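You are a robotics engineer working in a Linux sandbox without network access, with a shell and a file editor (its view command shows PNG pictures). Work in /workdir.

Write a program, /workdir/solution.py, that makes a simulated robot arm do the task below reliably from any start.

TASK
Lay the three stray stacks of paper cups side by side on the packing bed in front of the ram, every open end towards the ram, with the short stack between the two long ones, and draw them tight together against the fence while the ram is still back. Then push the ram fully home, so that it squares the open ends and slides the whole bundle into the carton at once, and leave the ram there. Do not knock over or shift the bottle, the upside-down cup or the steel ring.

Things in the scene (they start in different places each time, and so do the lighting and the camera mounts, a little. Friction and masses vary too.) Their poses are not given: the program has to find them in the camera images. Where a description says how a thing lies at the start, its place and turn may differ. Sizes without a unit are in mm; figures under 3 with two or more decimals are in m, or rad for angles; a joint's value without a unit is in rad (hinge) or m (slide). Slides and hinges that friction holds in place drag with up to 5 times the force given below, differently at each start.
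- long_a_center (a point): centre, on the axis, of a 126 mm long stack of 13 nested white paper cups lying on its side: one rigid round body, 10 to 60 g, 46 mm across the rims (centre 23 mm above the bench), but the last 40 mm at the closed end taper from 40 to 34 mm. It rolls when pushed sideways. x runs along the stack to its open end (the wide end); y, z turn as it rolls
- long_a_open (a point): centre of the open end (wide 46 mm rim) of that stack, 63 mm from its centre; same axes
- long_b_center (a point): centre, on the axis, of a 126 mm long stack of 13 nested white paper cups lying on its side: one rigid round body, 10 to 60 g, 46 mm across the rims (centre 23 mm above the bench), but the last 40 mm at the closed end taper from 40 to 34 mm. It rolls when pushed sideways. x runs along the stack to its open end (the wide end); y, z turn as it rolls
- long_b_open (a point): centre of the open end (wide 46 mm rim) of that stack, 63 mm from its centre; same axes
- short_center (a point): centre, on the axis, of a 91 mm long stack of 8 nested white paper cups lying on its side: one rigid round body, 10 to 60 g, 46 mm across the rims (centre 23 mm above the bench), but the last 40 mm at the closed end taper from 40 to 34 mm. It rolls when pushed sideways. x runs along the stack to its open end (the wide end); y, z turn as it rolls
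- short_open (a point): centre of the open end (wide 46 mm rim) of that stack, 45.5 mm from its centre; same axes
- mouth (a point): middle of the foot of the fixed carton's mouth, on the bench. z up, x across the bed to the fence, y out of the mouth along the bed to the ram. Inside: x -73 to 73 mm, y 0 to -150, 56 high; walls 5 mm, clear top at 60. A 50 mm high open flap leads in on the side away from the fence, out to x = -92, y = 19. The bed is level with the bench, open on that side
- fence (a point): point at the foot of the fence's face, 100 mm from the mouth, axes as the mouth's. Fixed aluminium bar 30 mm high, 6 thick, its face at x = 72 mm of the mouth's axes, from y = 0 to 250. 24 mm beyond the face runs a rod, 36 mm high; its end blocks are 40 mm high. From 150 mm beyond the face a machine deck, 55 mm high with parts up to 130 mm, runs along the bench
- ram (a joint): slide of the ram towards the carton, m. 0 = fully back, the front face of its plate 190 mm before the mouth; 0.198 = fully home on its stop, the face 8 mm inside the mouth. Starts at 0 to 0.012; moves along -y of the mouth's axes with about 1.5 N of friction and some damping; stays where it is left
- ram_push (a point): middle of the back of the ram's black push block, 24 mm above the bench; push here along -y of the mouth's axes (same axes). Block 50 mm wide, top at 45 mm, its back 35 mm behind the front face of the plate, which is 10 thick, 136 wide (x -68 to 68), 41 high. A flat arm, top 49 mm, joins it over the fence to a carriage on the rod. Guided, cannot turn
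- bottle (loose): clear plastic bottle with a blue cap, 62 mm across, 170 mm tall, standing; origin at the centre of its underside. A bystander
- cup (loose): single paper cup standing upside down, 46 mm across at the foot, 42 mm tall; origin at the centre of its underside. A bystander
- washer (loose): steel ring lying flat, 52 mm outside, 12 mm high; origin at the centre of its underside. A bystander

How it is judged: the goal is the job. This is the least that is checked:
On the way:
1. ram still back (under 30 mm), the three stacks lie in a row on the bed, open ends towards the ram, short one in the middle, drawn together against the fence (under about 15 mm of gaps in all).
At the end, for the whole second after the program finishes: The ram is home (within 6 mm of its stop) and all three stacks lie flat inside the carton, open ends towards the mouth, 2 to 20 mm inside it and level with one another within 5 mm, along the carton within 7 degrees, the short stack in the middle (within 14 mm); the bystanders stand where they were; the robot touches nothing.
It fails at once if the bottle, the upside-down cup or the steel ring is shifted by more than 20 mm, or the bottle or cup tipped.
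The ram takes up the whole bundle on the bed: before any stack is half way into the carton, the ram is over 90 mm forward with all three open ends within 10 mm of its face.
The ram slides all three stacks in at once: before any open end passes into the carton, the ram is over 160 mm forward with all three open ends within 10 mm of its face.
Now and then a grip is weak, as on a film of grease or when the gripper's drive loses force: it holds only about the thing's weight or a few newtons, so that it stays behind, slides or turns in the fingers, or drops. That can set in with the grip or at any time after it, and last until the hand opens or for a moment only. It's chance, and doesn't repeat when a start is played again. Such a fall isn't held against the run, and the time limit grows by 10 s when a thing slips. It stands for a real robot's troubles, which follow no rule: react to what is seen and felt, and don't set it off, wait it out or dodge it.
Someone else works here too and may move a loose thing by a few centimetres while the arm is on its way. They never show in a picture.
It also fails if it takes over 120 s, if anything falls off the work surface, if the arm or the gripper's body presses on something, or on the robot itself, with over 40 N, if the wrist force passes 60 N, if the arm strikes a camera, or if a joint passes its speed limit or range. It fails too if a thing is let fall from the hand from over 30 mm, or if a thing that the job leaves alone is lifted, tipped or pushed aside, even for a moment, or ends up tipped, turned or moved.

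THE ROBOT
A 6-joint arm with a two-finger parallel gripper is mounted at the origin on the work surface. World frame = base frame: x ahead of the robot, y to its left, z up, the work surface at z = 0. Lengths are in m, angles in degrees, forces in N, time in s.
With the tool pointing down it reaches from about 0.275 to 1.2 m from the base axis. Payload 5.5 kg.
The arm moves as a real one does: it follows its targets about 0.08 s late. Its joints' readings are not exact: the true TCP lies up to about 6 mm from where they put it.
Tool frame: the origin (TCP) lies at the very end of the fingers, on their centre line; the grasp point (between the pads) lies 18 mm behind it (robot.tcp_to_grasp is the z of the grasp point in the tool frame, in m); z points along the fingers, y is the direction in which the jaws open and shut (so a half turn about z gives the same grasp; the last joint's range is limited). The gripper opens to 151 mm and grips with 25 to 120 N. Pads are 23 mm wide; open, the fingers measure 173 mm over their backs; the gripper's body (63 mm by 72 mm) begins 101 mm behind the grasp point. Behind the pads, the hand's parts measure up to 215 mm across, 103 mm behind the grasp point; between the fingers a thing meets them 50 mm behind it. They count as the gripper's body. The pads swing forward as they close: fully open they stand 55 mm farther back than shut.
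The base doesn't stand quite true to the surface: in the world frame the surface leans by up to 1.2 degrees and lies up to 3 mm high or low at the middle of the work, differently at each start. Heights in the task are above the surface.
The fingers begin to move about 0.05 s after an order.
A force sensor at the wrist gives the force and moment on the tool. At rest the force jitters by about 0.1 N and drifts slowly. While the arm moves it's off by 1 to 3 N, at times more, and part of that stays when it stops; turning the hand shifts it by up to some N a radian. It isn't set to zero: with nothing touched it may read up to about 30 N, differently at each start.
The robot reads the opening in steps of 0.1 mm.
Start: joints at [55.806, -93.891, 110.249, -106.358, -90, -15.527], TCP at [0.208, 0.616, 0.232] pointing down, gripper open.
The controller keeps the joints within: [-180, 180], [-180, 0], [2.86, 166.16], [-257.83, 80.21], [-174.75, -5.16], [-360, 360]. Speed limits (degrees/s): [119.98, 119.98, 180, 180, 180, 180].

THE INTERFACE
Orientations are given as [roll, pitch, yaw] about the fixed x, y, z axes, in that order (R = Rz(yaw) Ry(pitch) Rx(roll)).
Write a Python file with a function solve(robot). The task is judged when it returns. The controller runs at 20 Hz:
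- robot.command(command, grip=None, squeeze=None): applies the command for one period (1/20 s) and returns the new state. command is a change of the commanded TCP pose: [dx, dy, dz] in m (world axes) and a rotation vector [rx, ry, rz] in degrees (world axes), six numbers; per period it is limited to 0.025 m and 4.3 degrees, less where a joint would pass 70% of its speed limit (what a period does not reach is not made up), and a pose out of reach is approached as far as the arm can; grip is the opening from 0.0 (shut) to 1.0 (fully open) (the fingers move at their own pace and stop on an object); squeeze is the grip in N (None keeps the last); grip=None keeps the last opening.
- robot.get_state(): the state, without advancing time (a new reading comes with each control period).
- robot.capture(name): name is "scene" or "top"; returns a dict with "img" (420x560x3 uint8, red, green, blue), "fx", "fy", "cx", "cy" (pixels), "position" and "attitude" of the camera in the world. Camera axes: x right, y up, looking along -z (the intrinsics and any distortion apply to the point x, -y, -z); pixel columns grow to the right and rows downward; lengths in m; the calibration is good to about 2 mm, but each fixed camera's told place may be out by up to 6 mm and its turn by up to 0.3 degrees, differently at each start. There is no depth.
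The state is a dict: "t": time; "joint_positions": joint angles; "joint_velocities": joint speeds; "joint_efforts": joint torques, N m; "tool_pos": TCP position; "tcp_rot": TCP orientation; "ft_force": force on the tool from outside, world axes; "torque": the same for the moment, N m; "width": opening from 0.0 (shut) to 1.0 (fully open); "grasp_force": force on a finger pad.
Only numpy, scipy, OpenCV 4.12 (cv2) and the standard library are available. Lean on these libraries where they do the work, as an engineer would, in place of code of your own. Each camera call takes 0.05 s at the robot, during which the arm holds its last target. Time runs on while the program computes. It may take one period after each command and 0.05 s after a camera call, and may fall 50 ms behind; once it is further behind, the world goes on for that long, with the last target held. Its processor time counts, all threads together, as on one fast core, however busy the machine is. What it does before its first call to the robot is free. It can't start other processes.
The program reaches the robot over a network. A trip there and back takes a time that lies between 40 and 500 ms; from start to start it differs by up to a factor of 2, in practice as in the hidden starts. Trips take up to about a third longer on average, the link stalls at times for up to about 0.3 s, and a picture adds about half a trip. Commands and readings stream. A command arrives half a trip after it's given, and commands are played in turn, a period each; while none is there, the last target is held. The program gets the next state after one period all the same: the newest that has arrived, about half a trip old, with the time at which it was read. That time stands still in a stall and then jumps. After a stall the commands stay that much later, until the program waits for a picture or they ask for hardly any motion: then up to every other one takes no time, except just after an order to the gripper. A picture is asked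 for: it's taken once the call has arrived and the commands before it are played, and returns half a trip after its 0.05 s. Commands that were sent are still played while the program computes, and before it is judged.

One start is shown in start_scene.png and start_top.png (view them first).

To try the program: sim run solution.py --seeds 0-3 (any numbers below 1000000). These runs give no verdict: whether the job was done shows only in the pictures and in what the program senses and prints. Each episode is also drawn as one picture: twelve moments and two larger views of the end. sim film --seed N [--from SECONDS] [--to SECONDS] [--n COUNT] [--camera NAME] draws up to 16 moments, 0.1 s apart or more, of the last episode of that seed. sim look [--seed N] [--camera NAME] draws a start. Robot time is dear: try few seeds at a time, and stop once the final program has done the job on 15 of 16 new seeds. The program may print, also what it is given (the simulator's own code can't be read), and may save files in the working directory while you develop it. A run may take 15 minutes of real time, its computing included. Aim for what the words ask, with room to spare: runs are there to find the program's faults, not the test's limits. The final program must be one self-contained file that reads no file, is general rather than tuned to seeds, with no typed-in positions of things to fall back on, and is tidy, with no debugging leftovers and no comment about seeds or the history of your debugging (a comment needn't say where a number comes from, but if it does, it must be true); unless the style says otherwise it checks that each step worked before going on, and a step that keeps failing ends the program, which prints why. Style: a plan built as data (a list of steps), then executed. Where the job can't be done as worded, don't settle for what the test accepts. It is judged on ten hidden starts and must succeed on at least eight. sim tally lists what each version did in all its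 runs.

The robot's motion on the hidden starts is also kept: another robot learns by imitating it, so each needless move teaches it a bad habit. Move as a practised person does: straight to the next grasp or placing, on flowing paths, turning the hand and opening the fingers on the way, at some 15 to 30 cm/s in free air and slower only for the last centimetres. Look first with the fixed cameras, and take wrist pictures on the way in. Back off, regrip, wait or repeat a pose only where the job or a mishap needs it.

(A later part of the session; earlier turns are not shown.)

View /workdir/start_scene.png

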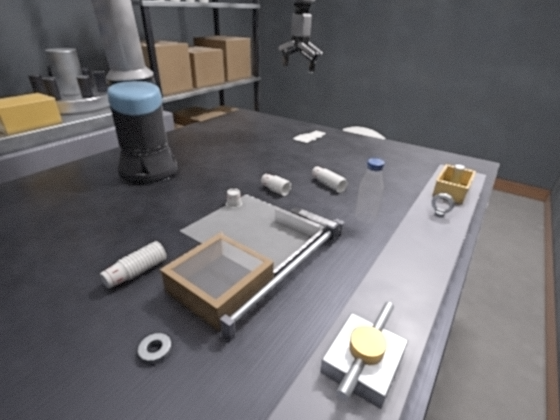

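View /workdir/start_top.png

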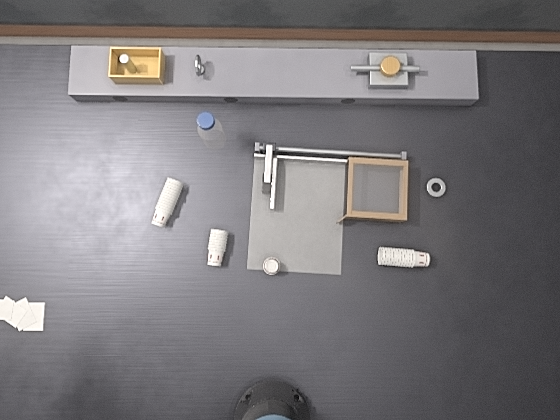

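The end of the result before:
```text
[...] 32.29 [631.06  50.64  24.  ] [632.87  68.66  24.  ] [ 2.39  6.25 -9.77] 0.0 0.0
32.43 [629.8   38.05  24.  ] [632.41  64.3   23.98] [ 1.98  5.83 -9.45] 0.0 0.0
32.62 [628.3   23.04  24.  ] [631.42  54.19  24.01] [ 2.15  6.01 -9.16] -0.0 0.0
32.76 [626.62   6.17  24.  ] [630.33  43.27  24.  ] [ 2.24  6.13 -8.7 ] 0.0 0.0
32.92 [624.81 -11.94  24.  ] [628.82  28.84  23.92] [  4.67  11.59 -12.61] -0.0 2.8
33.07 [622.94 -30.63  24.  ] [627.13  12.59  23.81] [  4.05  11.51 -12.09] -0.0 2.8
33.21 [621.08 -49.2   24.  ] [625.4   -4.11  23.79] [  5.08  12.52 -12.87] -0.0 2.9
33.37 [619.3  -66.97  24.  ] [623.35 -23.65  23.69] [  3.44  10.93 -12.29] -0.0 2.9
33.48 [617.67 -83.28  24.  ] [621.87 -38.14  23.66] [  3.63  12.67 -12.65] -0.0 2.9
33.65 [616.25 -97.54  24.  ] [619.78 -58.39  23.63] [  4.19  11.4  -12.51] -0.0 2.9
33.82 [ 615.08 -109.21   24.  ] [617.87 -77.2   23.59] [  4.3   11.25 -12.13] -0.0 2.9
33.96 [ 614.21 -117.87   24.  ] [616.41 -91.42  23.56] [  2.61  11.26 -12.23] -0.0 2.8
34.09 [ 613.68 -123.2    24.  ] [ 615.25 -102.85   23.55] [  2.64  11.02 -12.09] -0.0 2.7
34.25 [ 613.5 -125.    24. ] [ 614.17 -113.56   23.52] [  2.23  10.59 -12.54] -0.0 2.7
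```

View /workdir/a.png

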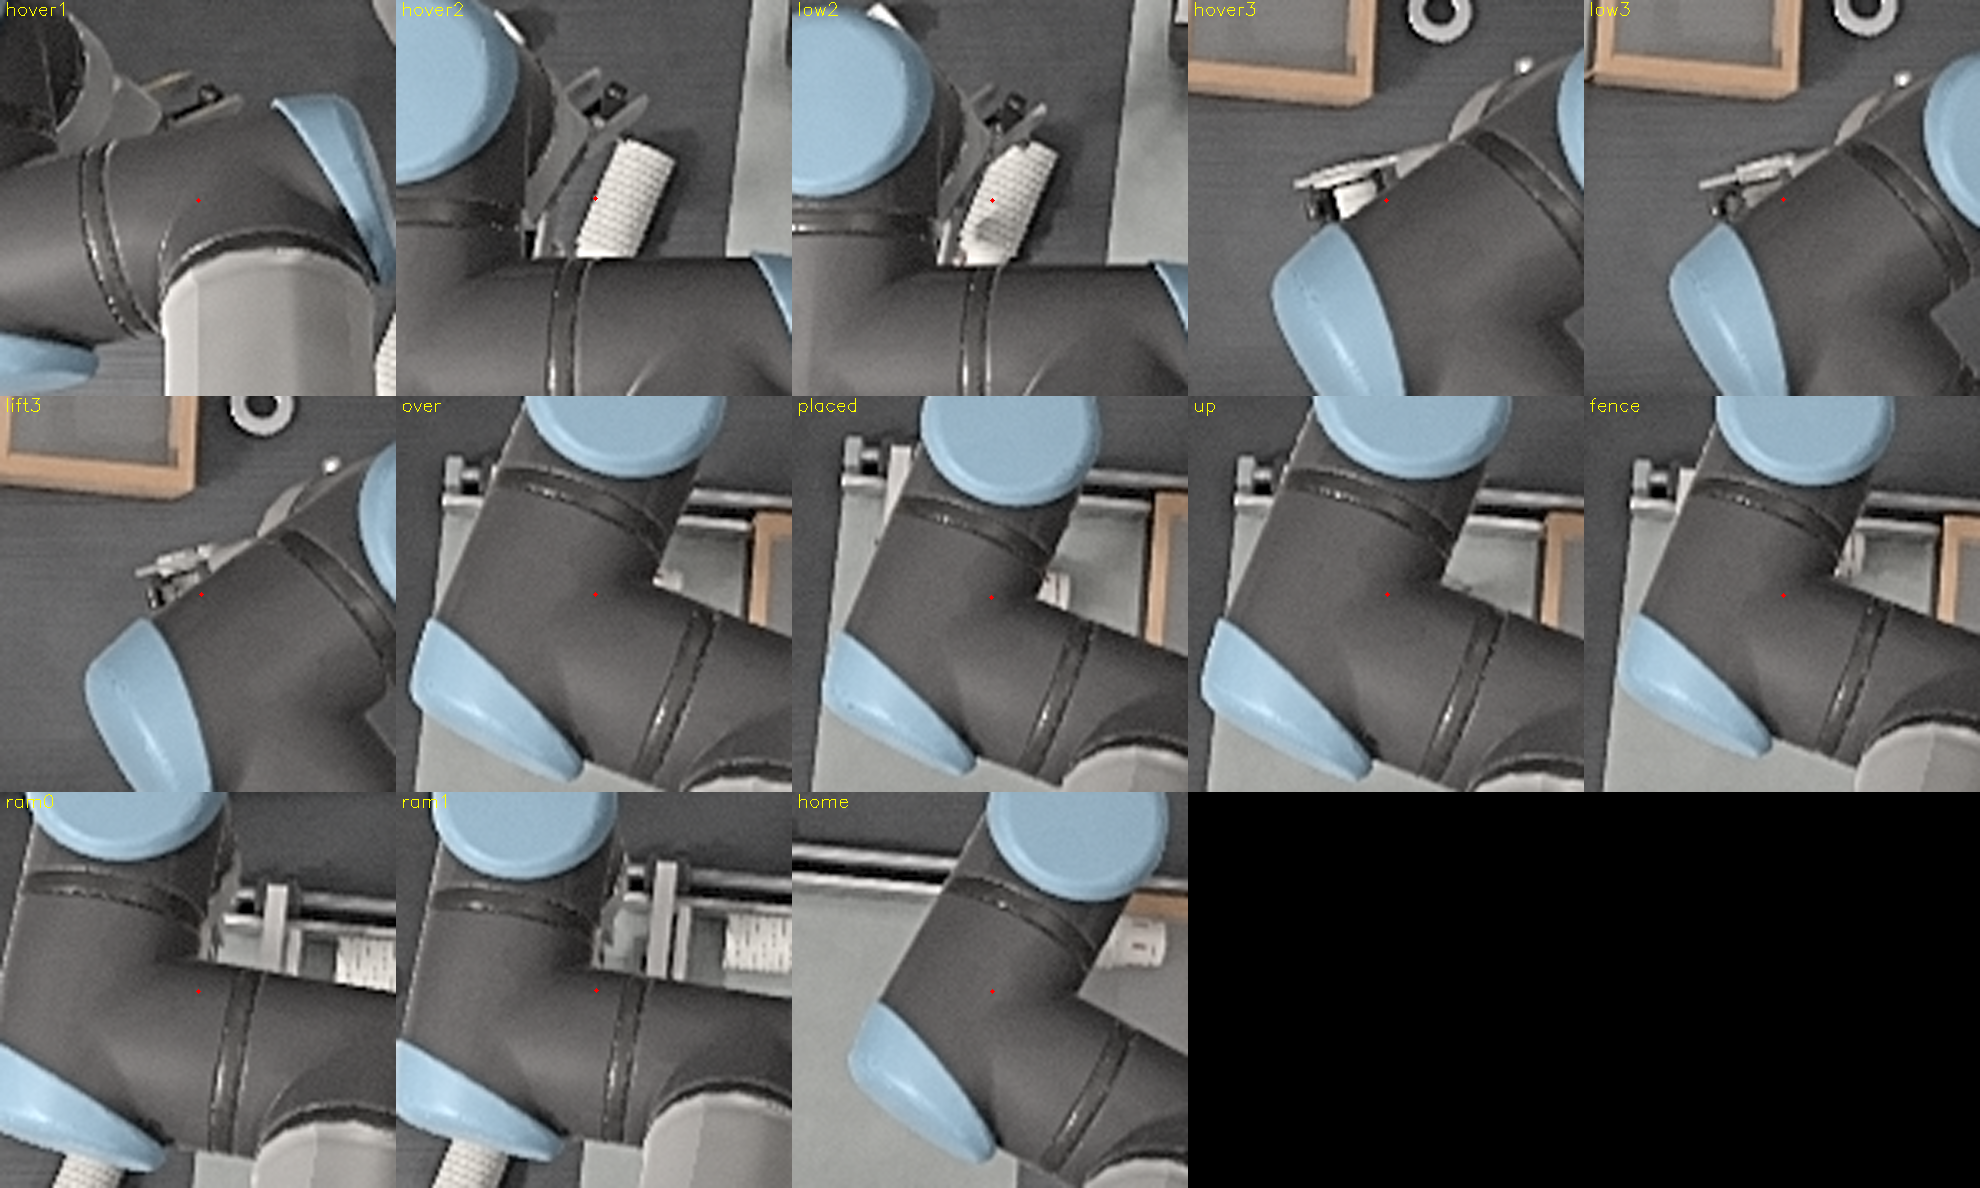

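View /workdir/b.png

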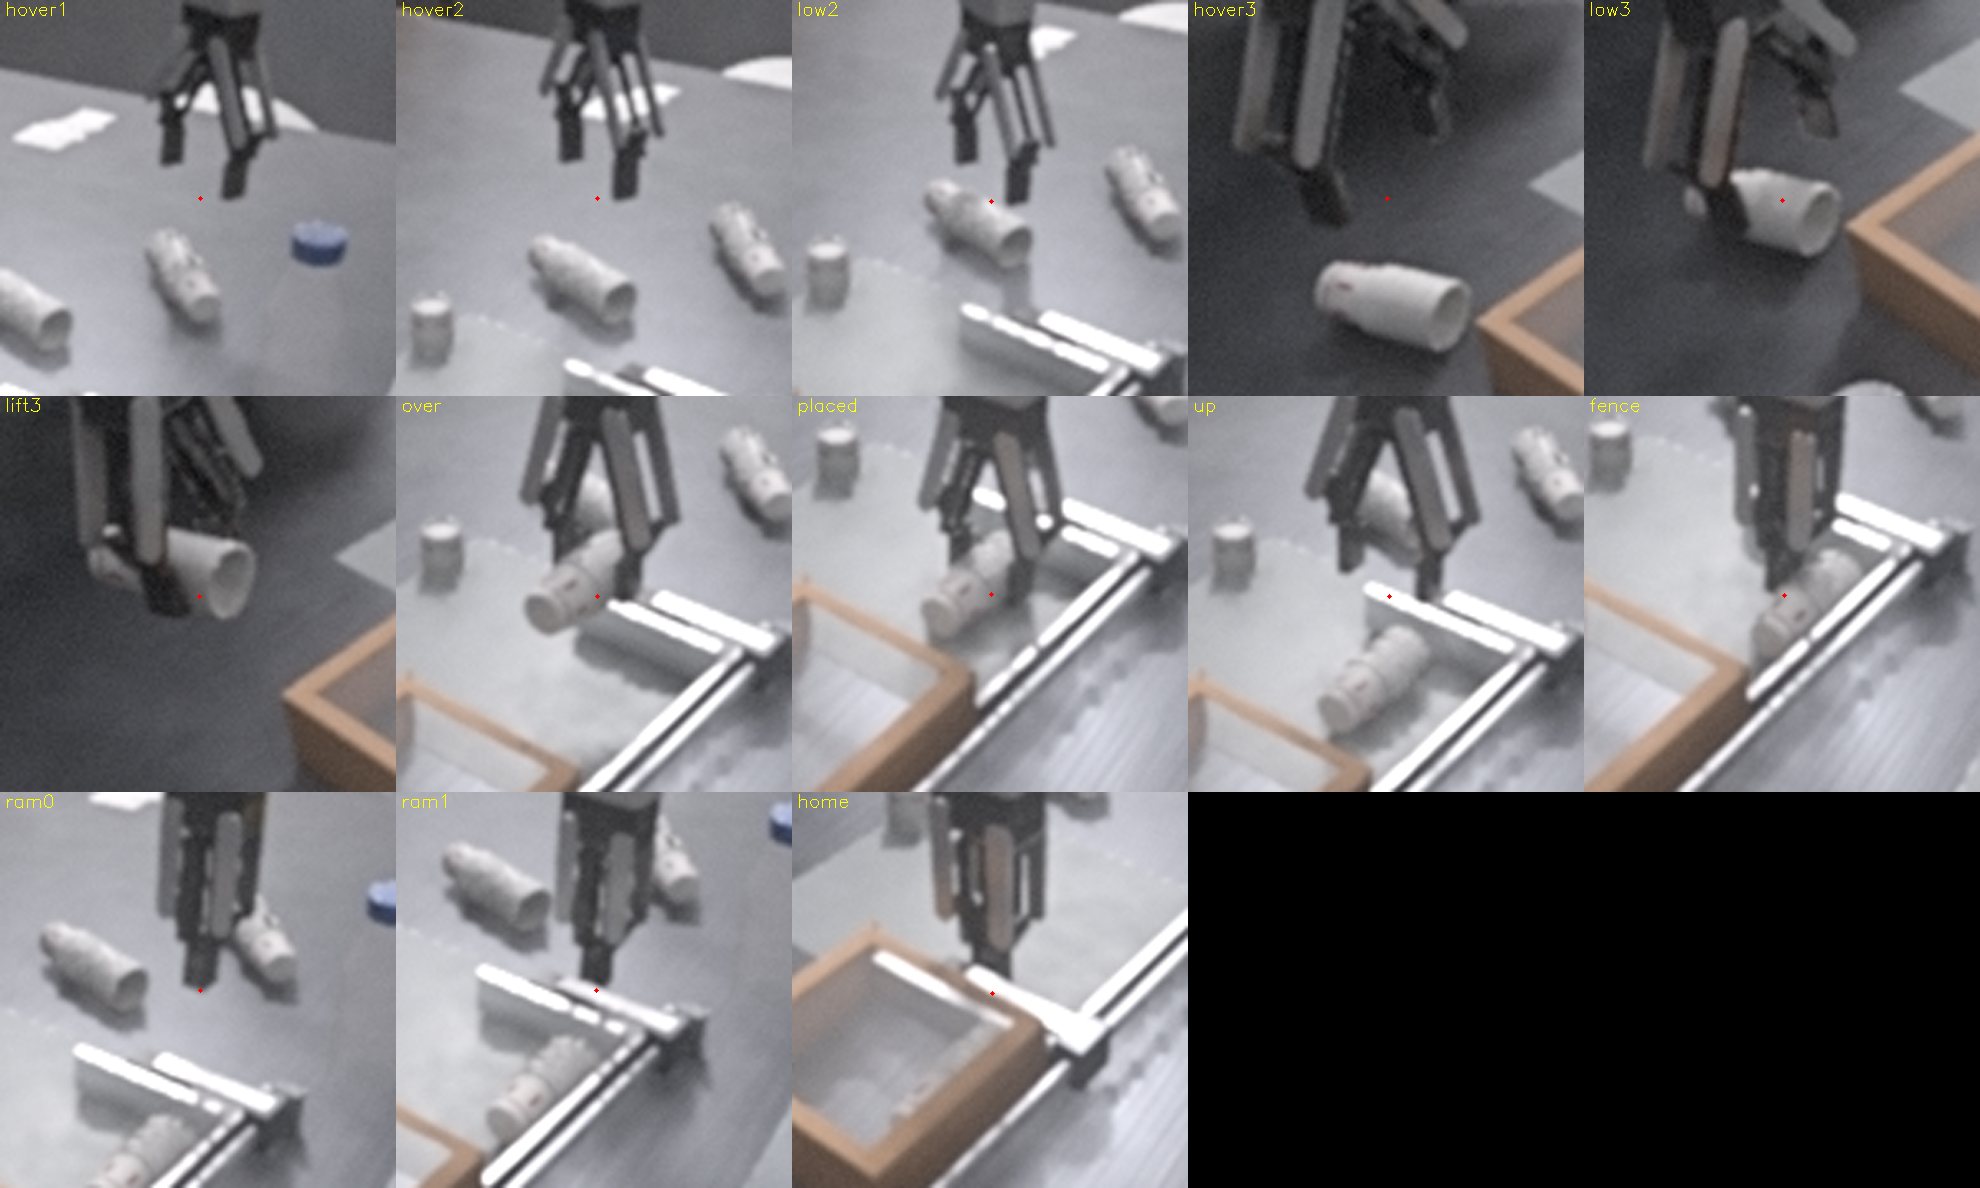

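```bash
cd /workdir; cat > vis.py <<'E'
from dataclasses import dataclass

import cv2
import numpy as np
from scipy.optimize import minimize
from scipy.spatial.transform import Rotation

cv2.setNumThreads(1)

RADIUS = 0.023
TAPER = 0.040
LONG, SHORT = 0.126, 0.091
FENCE_X = 0.072
CARTON_TOP = 0.060
BED_X, BED_Y = -0.228, 0.250
RAM_BACK, RAM_STROKE = 0.190, 0.198


class Mishap(Exception):
    """A step did not work."""


def heading(yaw):
    return np.array([np.cos(yaw), np.sin(yaw)])


def wrap(angle, period=2 * np.pi):
    return (angle + period / 2) % period - period / 2


def unit(v):
    return v / np.linalg.norm(v, axis=-1, keepdims=True)


@dataclass
class Frame:
    """A place and a turn on the bench."""
    xy: np.ndarray
    yaw: float

    def axes(self):
        return np.array([heading(self.yaw), heading(self.yaw + np.pi / 2)])

    def to_world(self, points):
        out = np.array(points, float)
        out[..., :2] = out[..., :2] @ self.axes() + self.xy
        return out

    def to_local(self, points):
        out = np.array(points, float)
        out[..., :2] = (out[..., :2] - self.xy) @ self.axes().T
        return out


@dataclass
class Stack(Frame):
    """A lying stack: its centre, the direction of its open end, and what it lies on."""
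    length: float
    floor: float = 0.0
    score: float = 0.0


class View:
    """One picture with its camera."""

    def __init__(self, shot):
        self.rgb = shot["img"].astype(np.float32)
        self.focal = np.array([shot["fx"], shot["fy"]])
        self.centre = np.array([shot["cx"], shot["cy"]])
        self.eye = np.array(shot["position"], float)
        self.axes = Rotation.from_euler("xyz", shot["attitude"], degrees=True).as_matrix() * [1, -1, -1]
        self.light = cv2.GaussianBlur(np.log(cv2.cvtColor(self.rgb, cv2.COLOR_RGB2GRAY) + 20), (0, 0), 0.7)

    def project(self, points):
        q = (points - self.eye) @ self.axes
        return q[..., :2] / q[..., 2:] * self.focal + self.centre

    def lift(self, pixels, height):
        """Where the pixels' rays meet a level plane."""
        flat = (np.asarray(pixels, float) - self.centre) / self.focal
        rays = flat @ self.axes[:, :2].T + self.axes[:, 2]
        return (self.eye + rays * (height - self.eye[2]) / rays[..., 2:])[..., :2]

    def sample(self, pixels, image=None):
        image = self.light if image is None else image
        grid = np.asarray(pixels, np.float32)
        flat = grid.reshape(-1, grid.shape[-2], 2)
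        out = cv2.remap(image, flat, None, cv2.INTER_LINEAR, borderMode=cv2.BORDER_REPLICATE)
        return out.reshape(grid.shape[:-1] + image.shape[2:])

    def contrast(self, pixels, normals, reach=1.0):
        """How much brighter the picture is just inside an outline than just outside."""
        return self.sample(pixels - reach * normals) - self.sample(pixels + reach * normals)


def polish(score, start, steps):
    """The nearby maximum of a score, and its value."""
    start, steps = np.asarray(start, float), np.asarray(steps, float)
    simplex = np.vstack([np.zeros(len(start)), np.eye(len(start))])
    fit = minimize(lambda u: -score(start + u * steps), simplex[0], method="Nelder-Mead",
                   options=dict(initial_simplex=simplex, xatol=0.08, fatol=np.inf, maxfev=90))
    return start + fit.x * steps, -fit.fun


def edges(*lines):
    """Points along (from, to, outward) lines, and the same points 1 mm outward."""
    points = [np.linspace(a, b, int(np.linalg.norm(np.subtract(b, a)) / 8) + 2) for a, b, _ in lines]
    beyond = [p + (*line[2], 0) for p, line in zip(points, lines)]
    return np.array([np.vstack(points), np.vstack(beyond)]) / 1000


def edge_contrast(view, model):
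    inner, outer = view.project(model)
    return view.contrast(inner, unit(outer - inner))


FIXTURE_EDGES = edges(
    ((-222, 0, 0), (-105, 0, 0), (0, -1)),
    ((-222, 250, 0), (55, 250, 0), (0, 1)),
    ((-228, 6, 0), (-228, 244, 0), (-1, 0)),
    ((78, -5, 60), (78, -140, 60), (1, 0)),
    ((-70, -155, 60), (70, -155, 60), (0, -1)),
    ((78, 10, 30), (78, 165, 30), (1, 0)))


def find_mouth(view):
    """The carton's mouth: roughly from the window in its brown top, then from the fixture's edges."""
    red, _, blue = cv2.split(view.rgb)
    brown = ((red - blue) > 0.09 * (red + blue) + 4).astype(np.uint8)
    contours, tree = cv2.findContours(brown, cv2.RETR_CCOMP, cv2.CHAIN_APPROX_NONE)
    guesses = []
    for contour, links in zip(contours, tree[0] if contours else []):
        if links[3] < 0 or len(contour) < 100:
            continue
        centre, size, angle = cv2.minAreaRect(np.float32(view.lift(contour[:, 0], CARTON_TOP) * 1000))
        if 100 < min(size) and max(size) < 145:
            for yaw in np.radians(angle + np.arange(0, 360, 90)):
                guesses.append([*(np.array(centre) / 1000 + 0.0775 * heading(yaw + np.pi / 2)), yaw])

    def score(p, reach=1.0):
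        inner, outer = view.project(Frame(p[:2], p[2]).to_world(FIXTURE_EDGES))
        step = view.contrast(inner, unit(outer - inner), reach)
        return np.mean(step / (np.abs(step) + 0.2))

    if not guesses:
        raise Mishap("the carton is not in the picture")
    pose = max(guesses, key=lambda p: score(np.array(p), 4.0))
    for reach in (3.0, 1.0):
        pose, value = polish(lambda p: score(p, reach), pose, [0.002, 0.002, 0.01])
    if value < 0.2:
        raise Mishap("the bed and the fence do not show beside the carton")
    return Frame(pose[:2], wrap(pose[2])), value


RAM_EDGES = edges(
    ((-64, 0, 41), (60, 0, 41), (0, -1)),
    ((-20, 10, 41), (-4, 10, 41), (0, 1)),
    ((-64, 10, 41), (-30, 10, 41), (0, 1)),
    ((4, 30.5, 49), (95, 30.5, 49), (0, 1)),
    ((4, 14.5, 49), (95, 14.5, 49), (0, -1)))


def find_ram(view, mouth):
    """How far the ram's face stands before the mouth."""
    faces = np.arange(0.10, RAM_BACK + 0.004, 0.0005)
    model = RAM_EDGES[:, None] + faces[:, None, None] * [0, 1, 0]
    step = edge_contrast(view, mouth.to_world(model))
    return faces[np.argmax(np.mean(step / (np.abs(step) + 0.3), axis=1))]


def outline(view, centre, axis, length):
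    """A stack's silhouette: pixels, outward normals, and the part (two sides, two ends) of each."""
    side = unit(np.cross(axis, centre - view.eye))
    up = np.cross(side, axis)
    half = length / 2
    along = np.r_[np.linspace(3e-3, TAPER - 4e-3, 5), np.arange(TAPER + 3e-3, length - 2e-3, 7e-3)]
    radius = np.where(along < TAPER, 0.017 + 0.003 * along / TAPER, RADIUS)[:, None]
    spine = centre + (along[:, None] - half) * axis
    arc = np.linspace(0.5, np.pi - 0.5, 7)[:, None]
    base, tip, top = view.project(centre + 0.01 * np.array([0 * axis, axis, up]))
    bulge = np.sign((tip - base) @ (top - base))
    points, tangents = [spine + radius * side, spine - radius * side], [np.tile(axis, (2 * len(along), 1))]
    for end, r in ((-1, 0.017), (1, RADIUS)):
        points.append(centre + end * half * axis + r * (np.cos(arc) * side + end * bulge * np.sin(arc) * up))
        tangents.append(end * bulge * np.cos(arc) * up - np.sin(arc) * side)
    parts = np.repeat(np.arange(4), [len(p) for p in points])
    points = np.vstack(points)
    pixels = view.project(points)
    normals = unit(view.project(points + 1e-3 * np.vstack(tangents)) - pixels)[:, ::-1] * [1, -1]
    normals *= np.sign(np.sum(normals * (pixels - base), axis=1, keepdims=True))
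    return pixels, normals, parts


def centre_of(stack):
    return np.r_[stack.xy, stack.floor + RADIUS]


def fit_stack(view, guess):
    """Slide and turn a stack's silhouette onto the picture's edges."""
    stack = guess
    for spread in (2.0, 0.7):
        pixels, normals, parts = outline(view, centre_of(stack), np.r_[heading(stack.yaw), 0], stack.length)
        pivot = view.project(centre_of(stack))
        arm = stack.to_local(view.lift(pixels, stack.floor + RADIUS))
        shifts = np.linspace(-3, 3, 7) * spread
        turns = np.linspace(-2, 2, 5) * spread * 0.035
        du, dv = (g.reshape(-1, 1, 1) for g in np.meshgrid(shifts, shifts))
        turned = np.array([view.project(np.c_[Frame(stack.xy, stack.yaw + t).to_world(arm),
                                              np.full(len(arm), stack.floor + RADIUS)]) for t in turns])
        offsets = np.concatenate([du, dv], axis=2)[:, None] / 2
        step = view.contrast(turned + offsets, normals, 0.6 + spread / 2)
        support = step / (np.abs(step) + 0.15)
        means = np.stack([support[..., parts == k].mean(-1) for k in range(4)], -1)
        total = 0.75 * means.mean(-1) + 0.25 * means.min(-1)
        weight = np.exp((total - total.max()) / 0.01)
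        weight /= weight.sum()
        xy = view.lift(pivot + weight.sum(1) @ offsets[:, 0, 0], stack.floor + RADIUS)
        stack = Stack(xy, stack.yaw + weight.sum(0) @ turns, stack.length, stack.floor, total.max())
    return stack


def print_marks(view, stack):
    """How much redder the reddest spots are at the closed end than at the open end."""
    u, v = np.meshgrid(np.arange(0.008, 0.034, 0.0015), np.arange(-0.015, 0.0151, 0.0015))
    peaks = []
    for end in (-1, 1):
        spots = np.stack([end * (stack.length / 2 - u), v, np.sqrt(0.019 ** 2 - v ** 2) + stack.floor + RADIUS], -1)
        rgb = view.sample(view.project(stack.to_world(spots)), view.rgb)
        red = (rgb[..., 0] - rgb[..., 1]) / (rgb[..., 0] + 20)
        peaks.append(np.percentile(red, 96) - np.median(red))
    return peaks[0] - peaks[1]


class StackFinder:
    """Searches the top picture, redrawn as a plan of the bench, for bright stack-shaped patches."""
    CELL = 0.004
    CORNER = np.array([0.10, -0.64])
    SHAPE = (192, 320)

    def __init__(self):
        i, j = np.indices(self.SHAPE)
        self.cells = np.dstack([self.CORNER + self.CELL * np.dstack([i, j]), np.full(self.SHAPE, RADIUS)])
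        offsets = self.CELL * np.dstack([wrap(i, self.SHAPE[0]), wrap(j, self.SHAPE[1])])
        self.kinds, self.spectra = [], []
        for length in (LONG, SHORT):
            for yaw in np.radians(np.arange(0, 180, 12)):
                local = np.abs(Frame(np.zeros(2), yaw).to_local(offsets))
                depth = np.minimum(length / 2 + 0.002 - local[..., 0], 0.021 - local[..., 1])
                patch = np.clip(depth / 0.008 + 0.5, 0, 1) * self.CELL / (2 * length + 4 * RADIUS)
                self.kinds.append((length, yaw))
                self.spectra.append(cv2.dft(np.float32(patch)))

    def candidates(self, view, count):
        plan = view.sample(view.project(self.cells))
        di, dj = np.gradient(plan)
        size = np.hypot(di, dj) + 0.06
        inflow = cv2.dft(np.float32(-np.gradient(di / size, axis=0) - np.gradient(dj / size, axis=1)))
        maps = np.array([cv2.idft(cv2.mulSpectrums(inflow, s, 0), flags=cv2.DFT_SCALE | cv2.DFT_REAL_OUTPUT)
                         for s in self.spectra]).reshape(2, -1, *self.SHAPE)
        best = maps.max(axis=1)
        either = best.max(axis=0)
        for _ in range(count):
            i, j = np.unravel_index(either.argmax(), self.SHAPE)
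            if either[i, j] < 0.2:
                return
            group = []
            for k, length in enumerate((LONG, SHORT)):
                i0, j0 = max(i - 6, 0), max(j - 6, 0)
                near = best[k, i0:i + 7, j0:j + 7]
                a, b = np.add(np.unravel_index(near.argmax(), near.shape), (i0, j0))
                group.append(Stack(self.cells[a, b, :2], self.kinds[maps[k, :, a, b].argmax()][1], length, 0.0, near.max()))
            yield group
            local = np.abs(max(group, key=lambda s: s.score).to_local(self.cells[..., :2]))
            either[(local[..., 0] < 0.07) & (local[..., 1] < 0.032)] = 0

    def find(self, view, count=7):
        found = []
        for group in self.candidates(view, count):
            fits = []
            for guess in group:
                if print_marks(view, guess) < 0:
                    guess.yaw += np.pi
                fits.append(fit_stack(view, guess))
            best = max(fits, key=lambda s: s.score)
            best.dbg=(max(g.score for g in group), min(f.score for f in fits), print_marks(view, best))
            found.append(best)
        return found
E
cat > t3.py <<'E'
from vis import *
import pickle,glob,time,sys
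d=pickle.load(open('cap0.pkl','rb')); F=StackFinder(); O=[]
for s in range(10,70):
    c=dict(d['top'][0]); c['img']=cv2.imread('looks/top_%d.png'%s)[...,::-1]
    t=time.process_time(); v=View(c); m,val=find_mouth(v); face=find_ram(v,m); t1=time.process_time(); S=F.find(v); t2=time.process_time()
    S.sort(key=lambda s:-s.score)
    print(s,'%.2f %.3f  %.0f %.0fms'%(val,face,1e3*(t1-t),1e3*(t2-t1)),' | '.join('%s %.2f (%.2f %.2f %.3f)'%('LS'[k.length<.1],k.score,*k.dbg) for k in S[:5]))
E
python3 t3.py
```

```text
10 0.50 0.189  47 239ms L 0.80 (0.63 0.52 0.030) | S 0.76 (0.53 0.32 0.050) | L 0.71 (0.62 0.51 0.037) | S 0.41 (0.38 0.27 0.007) | L 0.34 (0.40 0.31 0.001)
11 0.42 0.178  45 167ms S 0.84 (0.64 0.32 0.043) | L 0.81 (0.65 0.59 0.045) | L 0.79 (0.57 0.47 0.047) | S 0.44 (0.38 0.35 -0.002) | S 0.33 (0.37 0.24 0.011)
12 0.65 0.185  44 129ms S 0.83 (0.60 0.36 0.048) | L 0.83 (0.65 0.44 0.056) | L 0.70 (0.58 0.52 0.057) | S 0.42 (0.44 0.26 -0.003) | S 0.18 (0.59 0.15 -0.005)
13 0.61 0.186  28 130ms S 0.80 (0.54 0.38 0.040) | L 0.67 (0.55 0.37 0.043) | L 0.52 (0.48 0.36 0.039) | S 0.40 (0.45 0.26 0.002) | S 0.20 (0.47 0.18 0.001)
14 0.70 0.178  32 116ms S 0.84 (0.62 0.40 0.042) | L 0.84 (0.64 0.50 0.049) | L 0.82 (0.56 0.58 0.032) | L 0.26 (0.40 0.22 0.001) | S 0.15 (0.42 0.13 0.005)
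15 0.27 0.141  33 136ms L 0.77 (0.60 0.49 0.040) | L 0.72 (0.61 0.61 0.035) | S 0.71 (0.48 0.38 0.047) | L 0.21 (0.50 0.11 -0.003) | L 0.07 (0.47 0.03 0.001)
16 0.59 0.182  36 134ms S 0.87 (0.64 0.32 0.049) | L 0.86 (0.61 0.52 0.044) | L 0.77 (0.61 0.54 0.045) | S 0.45 (0.44 0.29 0.005) | L 0.43 (0.45 0.31 0.001)
17 0.71 0.179  31 118ms L 0.81 (0.63 0.48 0.039) | S 0.80 (0.60 0.33 0.054) | L 0.78 (0.59 0.42 0.037) | L 0.31 (0.35 0.31 0.035) | S 0.20 (0.38 0.18 0.001)
18 0.57 0.182  45 143ms S 0.81 (0.55 0.30 0.045) | L 0.81 (0.65 0.46 0.038) | L 0.78 (0.59 0.57 0.040) | S 0.40 (0.36 0.27 0.002) | S 0.31 (0.40 0.26 0.000)
19 0.55 0.180  32 177ms S 0.83 (0.65 0.32 0.030) | L 0.82 (0.61 0.59 0.032) | L 0.72 (0.59 0.55 0.024) | S 0.37 (0.33 0.25 0.000) | L 0.28 (0.35 0.27 0.011)
20 0.59 0.186  43 136ms L 0.83 (0.67 0.52 0.058) | S 0.83 (0.60 0.36 0.056) | L 0.70 (0.59 0.49 0.038) | S 0.39 (0.39 0.33 0.005) | S 0.33 (0.35 0.33 0.004)
21 0.67 0.186  34 147ms L 0.84 (0.62 0.57 0.050) | S 0.75 (0.53 0.33 0.036) | L 0.69 (0.61 0.46 0.034) | S 0.32 (0.35 0.30 -0.000) | S 0.31 (0.39 0.31 0.055)
22 0.65 0.184  32 171ms S 0.83 (0.64 0.33 0.039) | L 0.77 (0.55 0.47 0.061) | L 0.73 (0.53 0.48 0.056) | L 0.31 (0.45 0.28 0.010) | L 0.22 (0.47 0.13 0.012)
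23 0.27 0.160  49 163ms L 0.78 (0.62 0.46 0.043) | L 0.77 (0.63 0.57 0.045) | S 0.76 (0.62 0.37 0.041) | L 0.18 (0.52 0.16 0.013) | L 0.03 (0.45 0.03 0.001)
24 0.71 0.183  38 159ms S 0.84 (0.62 0.42 0.046) | L 0.78 (0.60 0.50 0.053) | S 0.41 (0.41 0.24 0.014) | L 0.33 (0.38 0.31 -0.002) | L 0.32 (0.37 0.32 -0.060)
25 0.24 0.190  52 186ms S 0.80 (0.59 0.32 0.037) | L 0.78 (0.61 0.52 0.047) | L 0.74 (0.54 0.42 0.035) | L 0.26 (0.43 0.20 0.003) | L 0.25 (0.47 0.21 -0.012)
26 0.41 0.179  43 167ms S 0.81 (0.62 0.36 0.038) | L 0.80 (0.61 0.59 0.029) | L 0.76 (0.57 0.48 0.035) | S 0.39 (0.39 0.24 0.000) | S 0.32 (0.37 0.31 0.002)
27 0.47 0.187  38 143ms L 0.87 (0.59 0.51 0.042) | L 0.80 (0.61 0.53 0.047) | S 0.72 (0.57 0.36 0.054) | L 0.30 (0.35 0.29 0.045) | L 0.20 (0.36 0.20 -0.008)
28 0.54 0.180  35 147ms L 0.83 (0.63 0.49 0.040) | L 0.81 (0.56 0.47 0.029) | S 0.79 (0.61 0.36 0.046) | S 0.35 (0.42 0.33 -0.000) | S 0.34 (0.37 0.31 -0.000)
29 0.68 0.186  28 164ms L 0.82 (0.63 0.54 0.039) | L 0.74 (0.59 0.47 0.046) | S 0.58 (0.52 0.29 0.046) | L 0.28 (0.47 0.27 0.000) | L 0.19 (0.51 0.18 0.011)
30 0.67 0.186  37 162ms L 0.82 (0.65 0.54 0.036) | L 0.81 (0.61 0.48 0.044) | S 0.69 (0.51 0.24 0.055) | S 0.46 (0.40 0.38 -0.003) | L 0.35 (0.40 0.29 0.008)
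31 0.48 0.175  41 160ms L 0.85 (0.63 0.56 0.049) | S 0.85 (0.61 0.29 0.058) | L 0.81 (0.60 0.46 0.052) | L 0.32 (0.42 0.27 0.001) | L 0.25 (0.39 0.23 0.001)
32 0.71 0.186  28 134ms L 0.84 (0.66 0.55 0.041) | S 0.59 (0.45 0.30 0.038) | L 0.57 (0.55 0.52 0.033) | S 0.44 (0.45 0.25 0.017) | L 0.31 (0.35 0.29 0.001)
33 0.68 0.181  39 158ms L 0.83 (0.66 0.50 0.055) | S 0.78 (0.61 0.27 0.066) | L 0.77 (0.59 0.57 0.040) | S 0.31 (0.34 0.31 -0.005) | S 0.30 (0.34 0.27 0.002)
34 0.46 0.190  37 155ms L 0.80 (0.56 0.48 0.052) | S 0.79 (0.51 0.46 0.049) | L 0.73 (0.53 0.54 0.039) | S 0.39 (0.44 0.36 0.001) | L 0.24 (0.53 0.20 0.006)
35 0.66 0.189  44 159ms L 0.79 (0.61 0.49 0.048) | L 0.79 (0.62 0.55 0.041) | S 0.78 (0.59 0.34 0.058) | S 0.40 (0.37 0.22 0.005) | L 0.29 (0.38 0.29 0.001)
36 0.63 0.187  39 155ms L 0.80 (0.62 0.49 0.053) | L 0.79 (0.56 0.54 0.054) | S 0.77 (0.63 0.38 0.058) | S 0.40 (0.38 0.27 0.011) | L 0.22 (0.46 0.16 -0.001)
37 0.74 0.187  28 117ms S 0.84 (0.60 0.36 0.053) | L 0.75 (0.62 0.49 0.040) | L 0.64 (0.56 0.46 0.046) | S 0.38 (0.45 0.23 0.005) | S 0.31 (0.37 0.30 0.009)
38 0.54 0.186  32 133ms L 0.82 (0.63 0.50 0.037) | S 0.81 (0.62 0.33 0.037) | L 0.73 (0.61 0.55 0.038) | L 0.37 (0.41 0.35 0.004) | S 0.10 (0.40 0.09 -0.002)
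39 0.44 0.187  30 117ms S 0.82 (0.60 0.39 0.058) | L 0.70 (0.57 0.61 0.052) | L 0.61 (0.57 0.52 0.042) | S 0.21 (0.53 0.16 -0.070) | L 0.19 (0.47 0.16 -0.006)
40 0.63 0.185  26 118ms S 0.79 (0.60 0.33 0.048) | L 0.75 (0.61 0.40 0.045) | L 0.70 (0.62 0.58 0.030) | S 0.44 (0.42 0.28 -0.003) | L 0.28 (0.34 0.27 0.050)
41 0.62 0.179  28 116ms S 0.81 (0.66 0.33 0.054) | L 0.79 (0.61 0.49 0.053) | L 0.77 (0.56 0.53 0.042) | S 0.32 (0.35 0.29 0.031) | S 0.30 (0.34 0.29 0.002)
42 0.65 0.180  29 117ms S 0.79 (0.52 0.33 0.054) | L 0.78 (0.64 0.42 0.045) | L 0.76 (0.53 0.46 0.041) | S 0.37 (0.32 0.28 0.003) | S 0.33 (0.38 0.28 0.001)
43 0.71 0.186  25 158ms L 0.82 (0.54 0.54 0.061) | L 0.81 (0.54 0.50 0.051) | S 0.79 (0.61 0.31 0.065) | S 0.39 (0.37 0.34 0.001) | S 0.31 (0.37 0.25 -0.001)
44 0.72 0.179  57 230ms L 0.87 (0.64 0.57 0.034) | S 0.82 (0.53 0.32 0.051) | S 0.32 (0.57 0.27 0.016) | S 0.28 (0.51 0.28 0.006) | S 0.24 (0.46 0.23 0.067)
45 0.69 0.188  46 235ms L 0.82 (0.58 0.47 0.042) | S 0.81 (0.66 0.40 0.052) | L 0.80 (0.56 0.47 0.057) | S 0.41 (0.43 0.28 0.004) | S 0.28 (0.42 0.26 0.002)
46 0.69 0.180  56 208ms L 0.82 (0.58 0.44 0.050) | L 0.81 (0.58 0.60 0.038) | S 0.79 (0.55 0.28 0.042) | S 0.40 (0.38 0.25 0.014) | S 0.15 (0.38 0.03 0.004)
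47 0.71 0.182  57 237ms L 0.84 (0.65 0.54 0.041) | L 0.81 (0.58 0.57 0.056) | S 0.69 (0.58 0.34 0.039) | S 0.30 (0.48 0.14 0.018) | L 0.06 (0.46 0.03 0.002)
48 0.74 0.186  58 236ms S 0.83 (0.61 0.41 0.050) | L 0.80 (0.63 0.48 0.045) | L 0.72 (0.60 0.49 0.055) | S 0.37 (0.42 0.23 0.002) | S 0.22 (0.39 0.19 0.001)
49 0.59 0.188  25 203ms S 0.83 (0.61 0.32 0.051) | L 0.72 (0.57 0.55 0.043) | L 0.72 (0.60 0.56 0.039) | S 0.32 (0.38 0.31 -0.004) | S 0.30 (0.37 0.29 0.023)
50 0.69 0.182  40 184ms S 0.84 (0.58 0.33 0.075) | L 0.83 (0.62 0.64 0.045) | L 0.80 (0.61 0.49 0.040) | S 0.16 (0.37 0.15 0.000) | S 0.16 (0.41 0.14 -0.000)
51 0.53 0.180  48 227ms S 0.81 (0.57 0.37 0.051) | L 0.81 (0.61 0.43 0.038) | L 0.81 (0.63 0.49 0.049) | S 0.35 (0.35 0.21 0.013) | L 0.33 (0.42 0.25 0.000)
52 0.65 0.184  43 181ms L 0.84 (0.61 0.57 0.048) | S 0.83 (0.64 0.39 0.046) | L 0.53 (0.46 0.49 0.046) | S 0.34 (0.44 0.32 0.001) | S 0.31 (0.35 0.29 -0.007)
53 0.67 0.185  43 186ms L 0.83 (0.61 0.51 0.048) | L 0.81 (0.56 0.59 0.053) | S 0.69 (0.50 0.28 0.052) | S 0.38 (0.35 0.27 0.014) | S 0.34 (0.36 0.31 0.025)
54 0.61 0.187  50 186ms S 0.79 (0.56 0.39 0.051) | L 0.79 (0.62 0.50 0.056) | L 0.77 (0.61 0.47 0.046) | S 0.45 (0.48 0.29 0.002) | S 0.32 (0.37 0.30 0.001)
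55 0.31 0.177  40 188ms L 0.81 (0.66 0.61 0.026) | L 0.79 (0.61 0.44 0.043) | S 0.79 (0.57 0.33 0.058) | L 0.30 (0.35 0.26 -0.001) | S 0.26 (0.35 0.24 0.002)
56 0.50 0.182  29 200ms S 0.80 (0.55 0.29 0.040) | L 0.79 (0.55 0.51 0.033) | L 0.78 (0.63 0.63 0.046) | S 0.27 (0.38 0.25 0.061) | S 0.23 (0.41 0.17 -0.002)
57 0.74 0.181  63 232ms L 0.82 (0.67 0.61 0.031) | S 0.80 (0.57 0.39 0.044) | L 0.80 (0.57 0.55 0.048) | L 0.33 (0.34 0.32 0.064) | S 0.32 (0.37 0.28 0.003)
58 0.63 0.185  58 203ms L 0.82 (0.58 0.55 0.042) | S 0.80 (0.58 0.31 0.036) | L 0.79 (0.65 0.53 0.036) | S 0.42 (0.39 0.30 0.001) | S 0.26 (0.33 0.22 -0.003)
59 0.69 0.179  49 203ms S 0.83 (0.62 0.45 0.050) | L 0.79 (0.56 0.44 0.050) | L 0.70 (0.59 0.48 0.043) | S 0.32 (0.38 0.31 0.055) | S 0.19 (0.49 0.17 0.002)
60 0.44 0.191  46 204ms S 0.80 (0.61 0.30 0.035) | L 0.76 (0.59 0.49 0.045) | L 0.49 (0.48 0.35 0.043) | L 0.44 (0.35 0.30 -0.004) | S 0.41 (0.35 0.27 0.006)
61 0.62 0.180  53 216ms S 0.84 (0.63 0.37 0.052) | L 0.81 (0.59 0.62 0.049) | L 0.81 (0.58 0.53 0.052) | S 0.32 (0.40 0.27 0.007) | L 0.28 (0.40 0.25 0.001)
62 0.50 0.183  58 232ms L 0.84 (0.64 0.50 0.056) | S 0.82 (0.64 0.30 0.048) | L 0.82 (0.61 0.54 0.023) | L 0.32 (0.35 0.30 0.002) | S 0.31 (0.35 0.30 0.000)
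63 0.63 0.179  53 238ms S 0.82 (0.62 0.42 0.044) | L 0.74 (0.62 0.51 0.054) | L 0.71 (0.58 0.52 0.048) | S 0.31 (0.36 0.30 -0.008) | L 0.31 (0.36 0.31 0.037)
64 0.69 0.179  59 199ms S 0.83 (0.60 0.38 0.043) | L 0.79 (0.55 0.54 0.038) | L 0.77 (0.60 0.47 0.049) | S 0.46 (0.38 0.29 0.009) | S 0.29 (0.45 0.27 -0.002)
65 0.71 0.180  38 180ms L 0.83 (0.59 0.57 0.053) | S 0.83 (0.61 0.33 0.059) | L 0.80 (0.65 0.55 0.063) | S 0.41 (0.39 0.31 0.033) | L 0.19 (0.37 0.19 0.003)
66 0.69 0.184  47 176ms L 0.83 (0.60 0.64 0.033) | S 0.82 (0.55 0.35 0.046) | L 0.77 (0.62 0.45 0.036) | S 0.44 (0.46 0.27 0.001) | L 0.30 (0.44 0.25 0.000)
67 0.72 0.182  37 170ms L 0.81 (0.57 0.50 0.045) | S 0.74 (0.55 0.35 0.041) | L 0.72 (0.56 0.60 0.038) | S 0.40 (0.36 0.23 0.012) | L 0.30 (0.41 0.26 0.002)
68 0.65 0.189  36 170ms L 0.82 (0.67 0.46 0.034) | L 0.81 (0.66 0.60 0.025) | S 0.70 (0.55 0.28 0.043) | L 0.37 (0.38 0.28 -0.005) | L 0.35 (0.35 0.31 0.038)
69 0.63 0.182  36 159ms L 0.82 (0.63 0.53 0.036) | S 0.80 (0.61 0.30 0.033) | L 0.77 (0.58 0.55 0.031) | S 0.23 (0.44 0.09 0.002) | S 0.13 (0.45 0.12 0.008)
```

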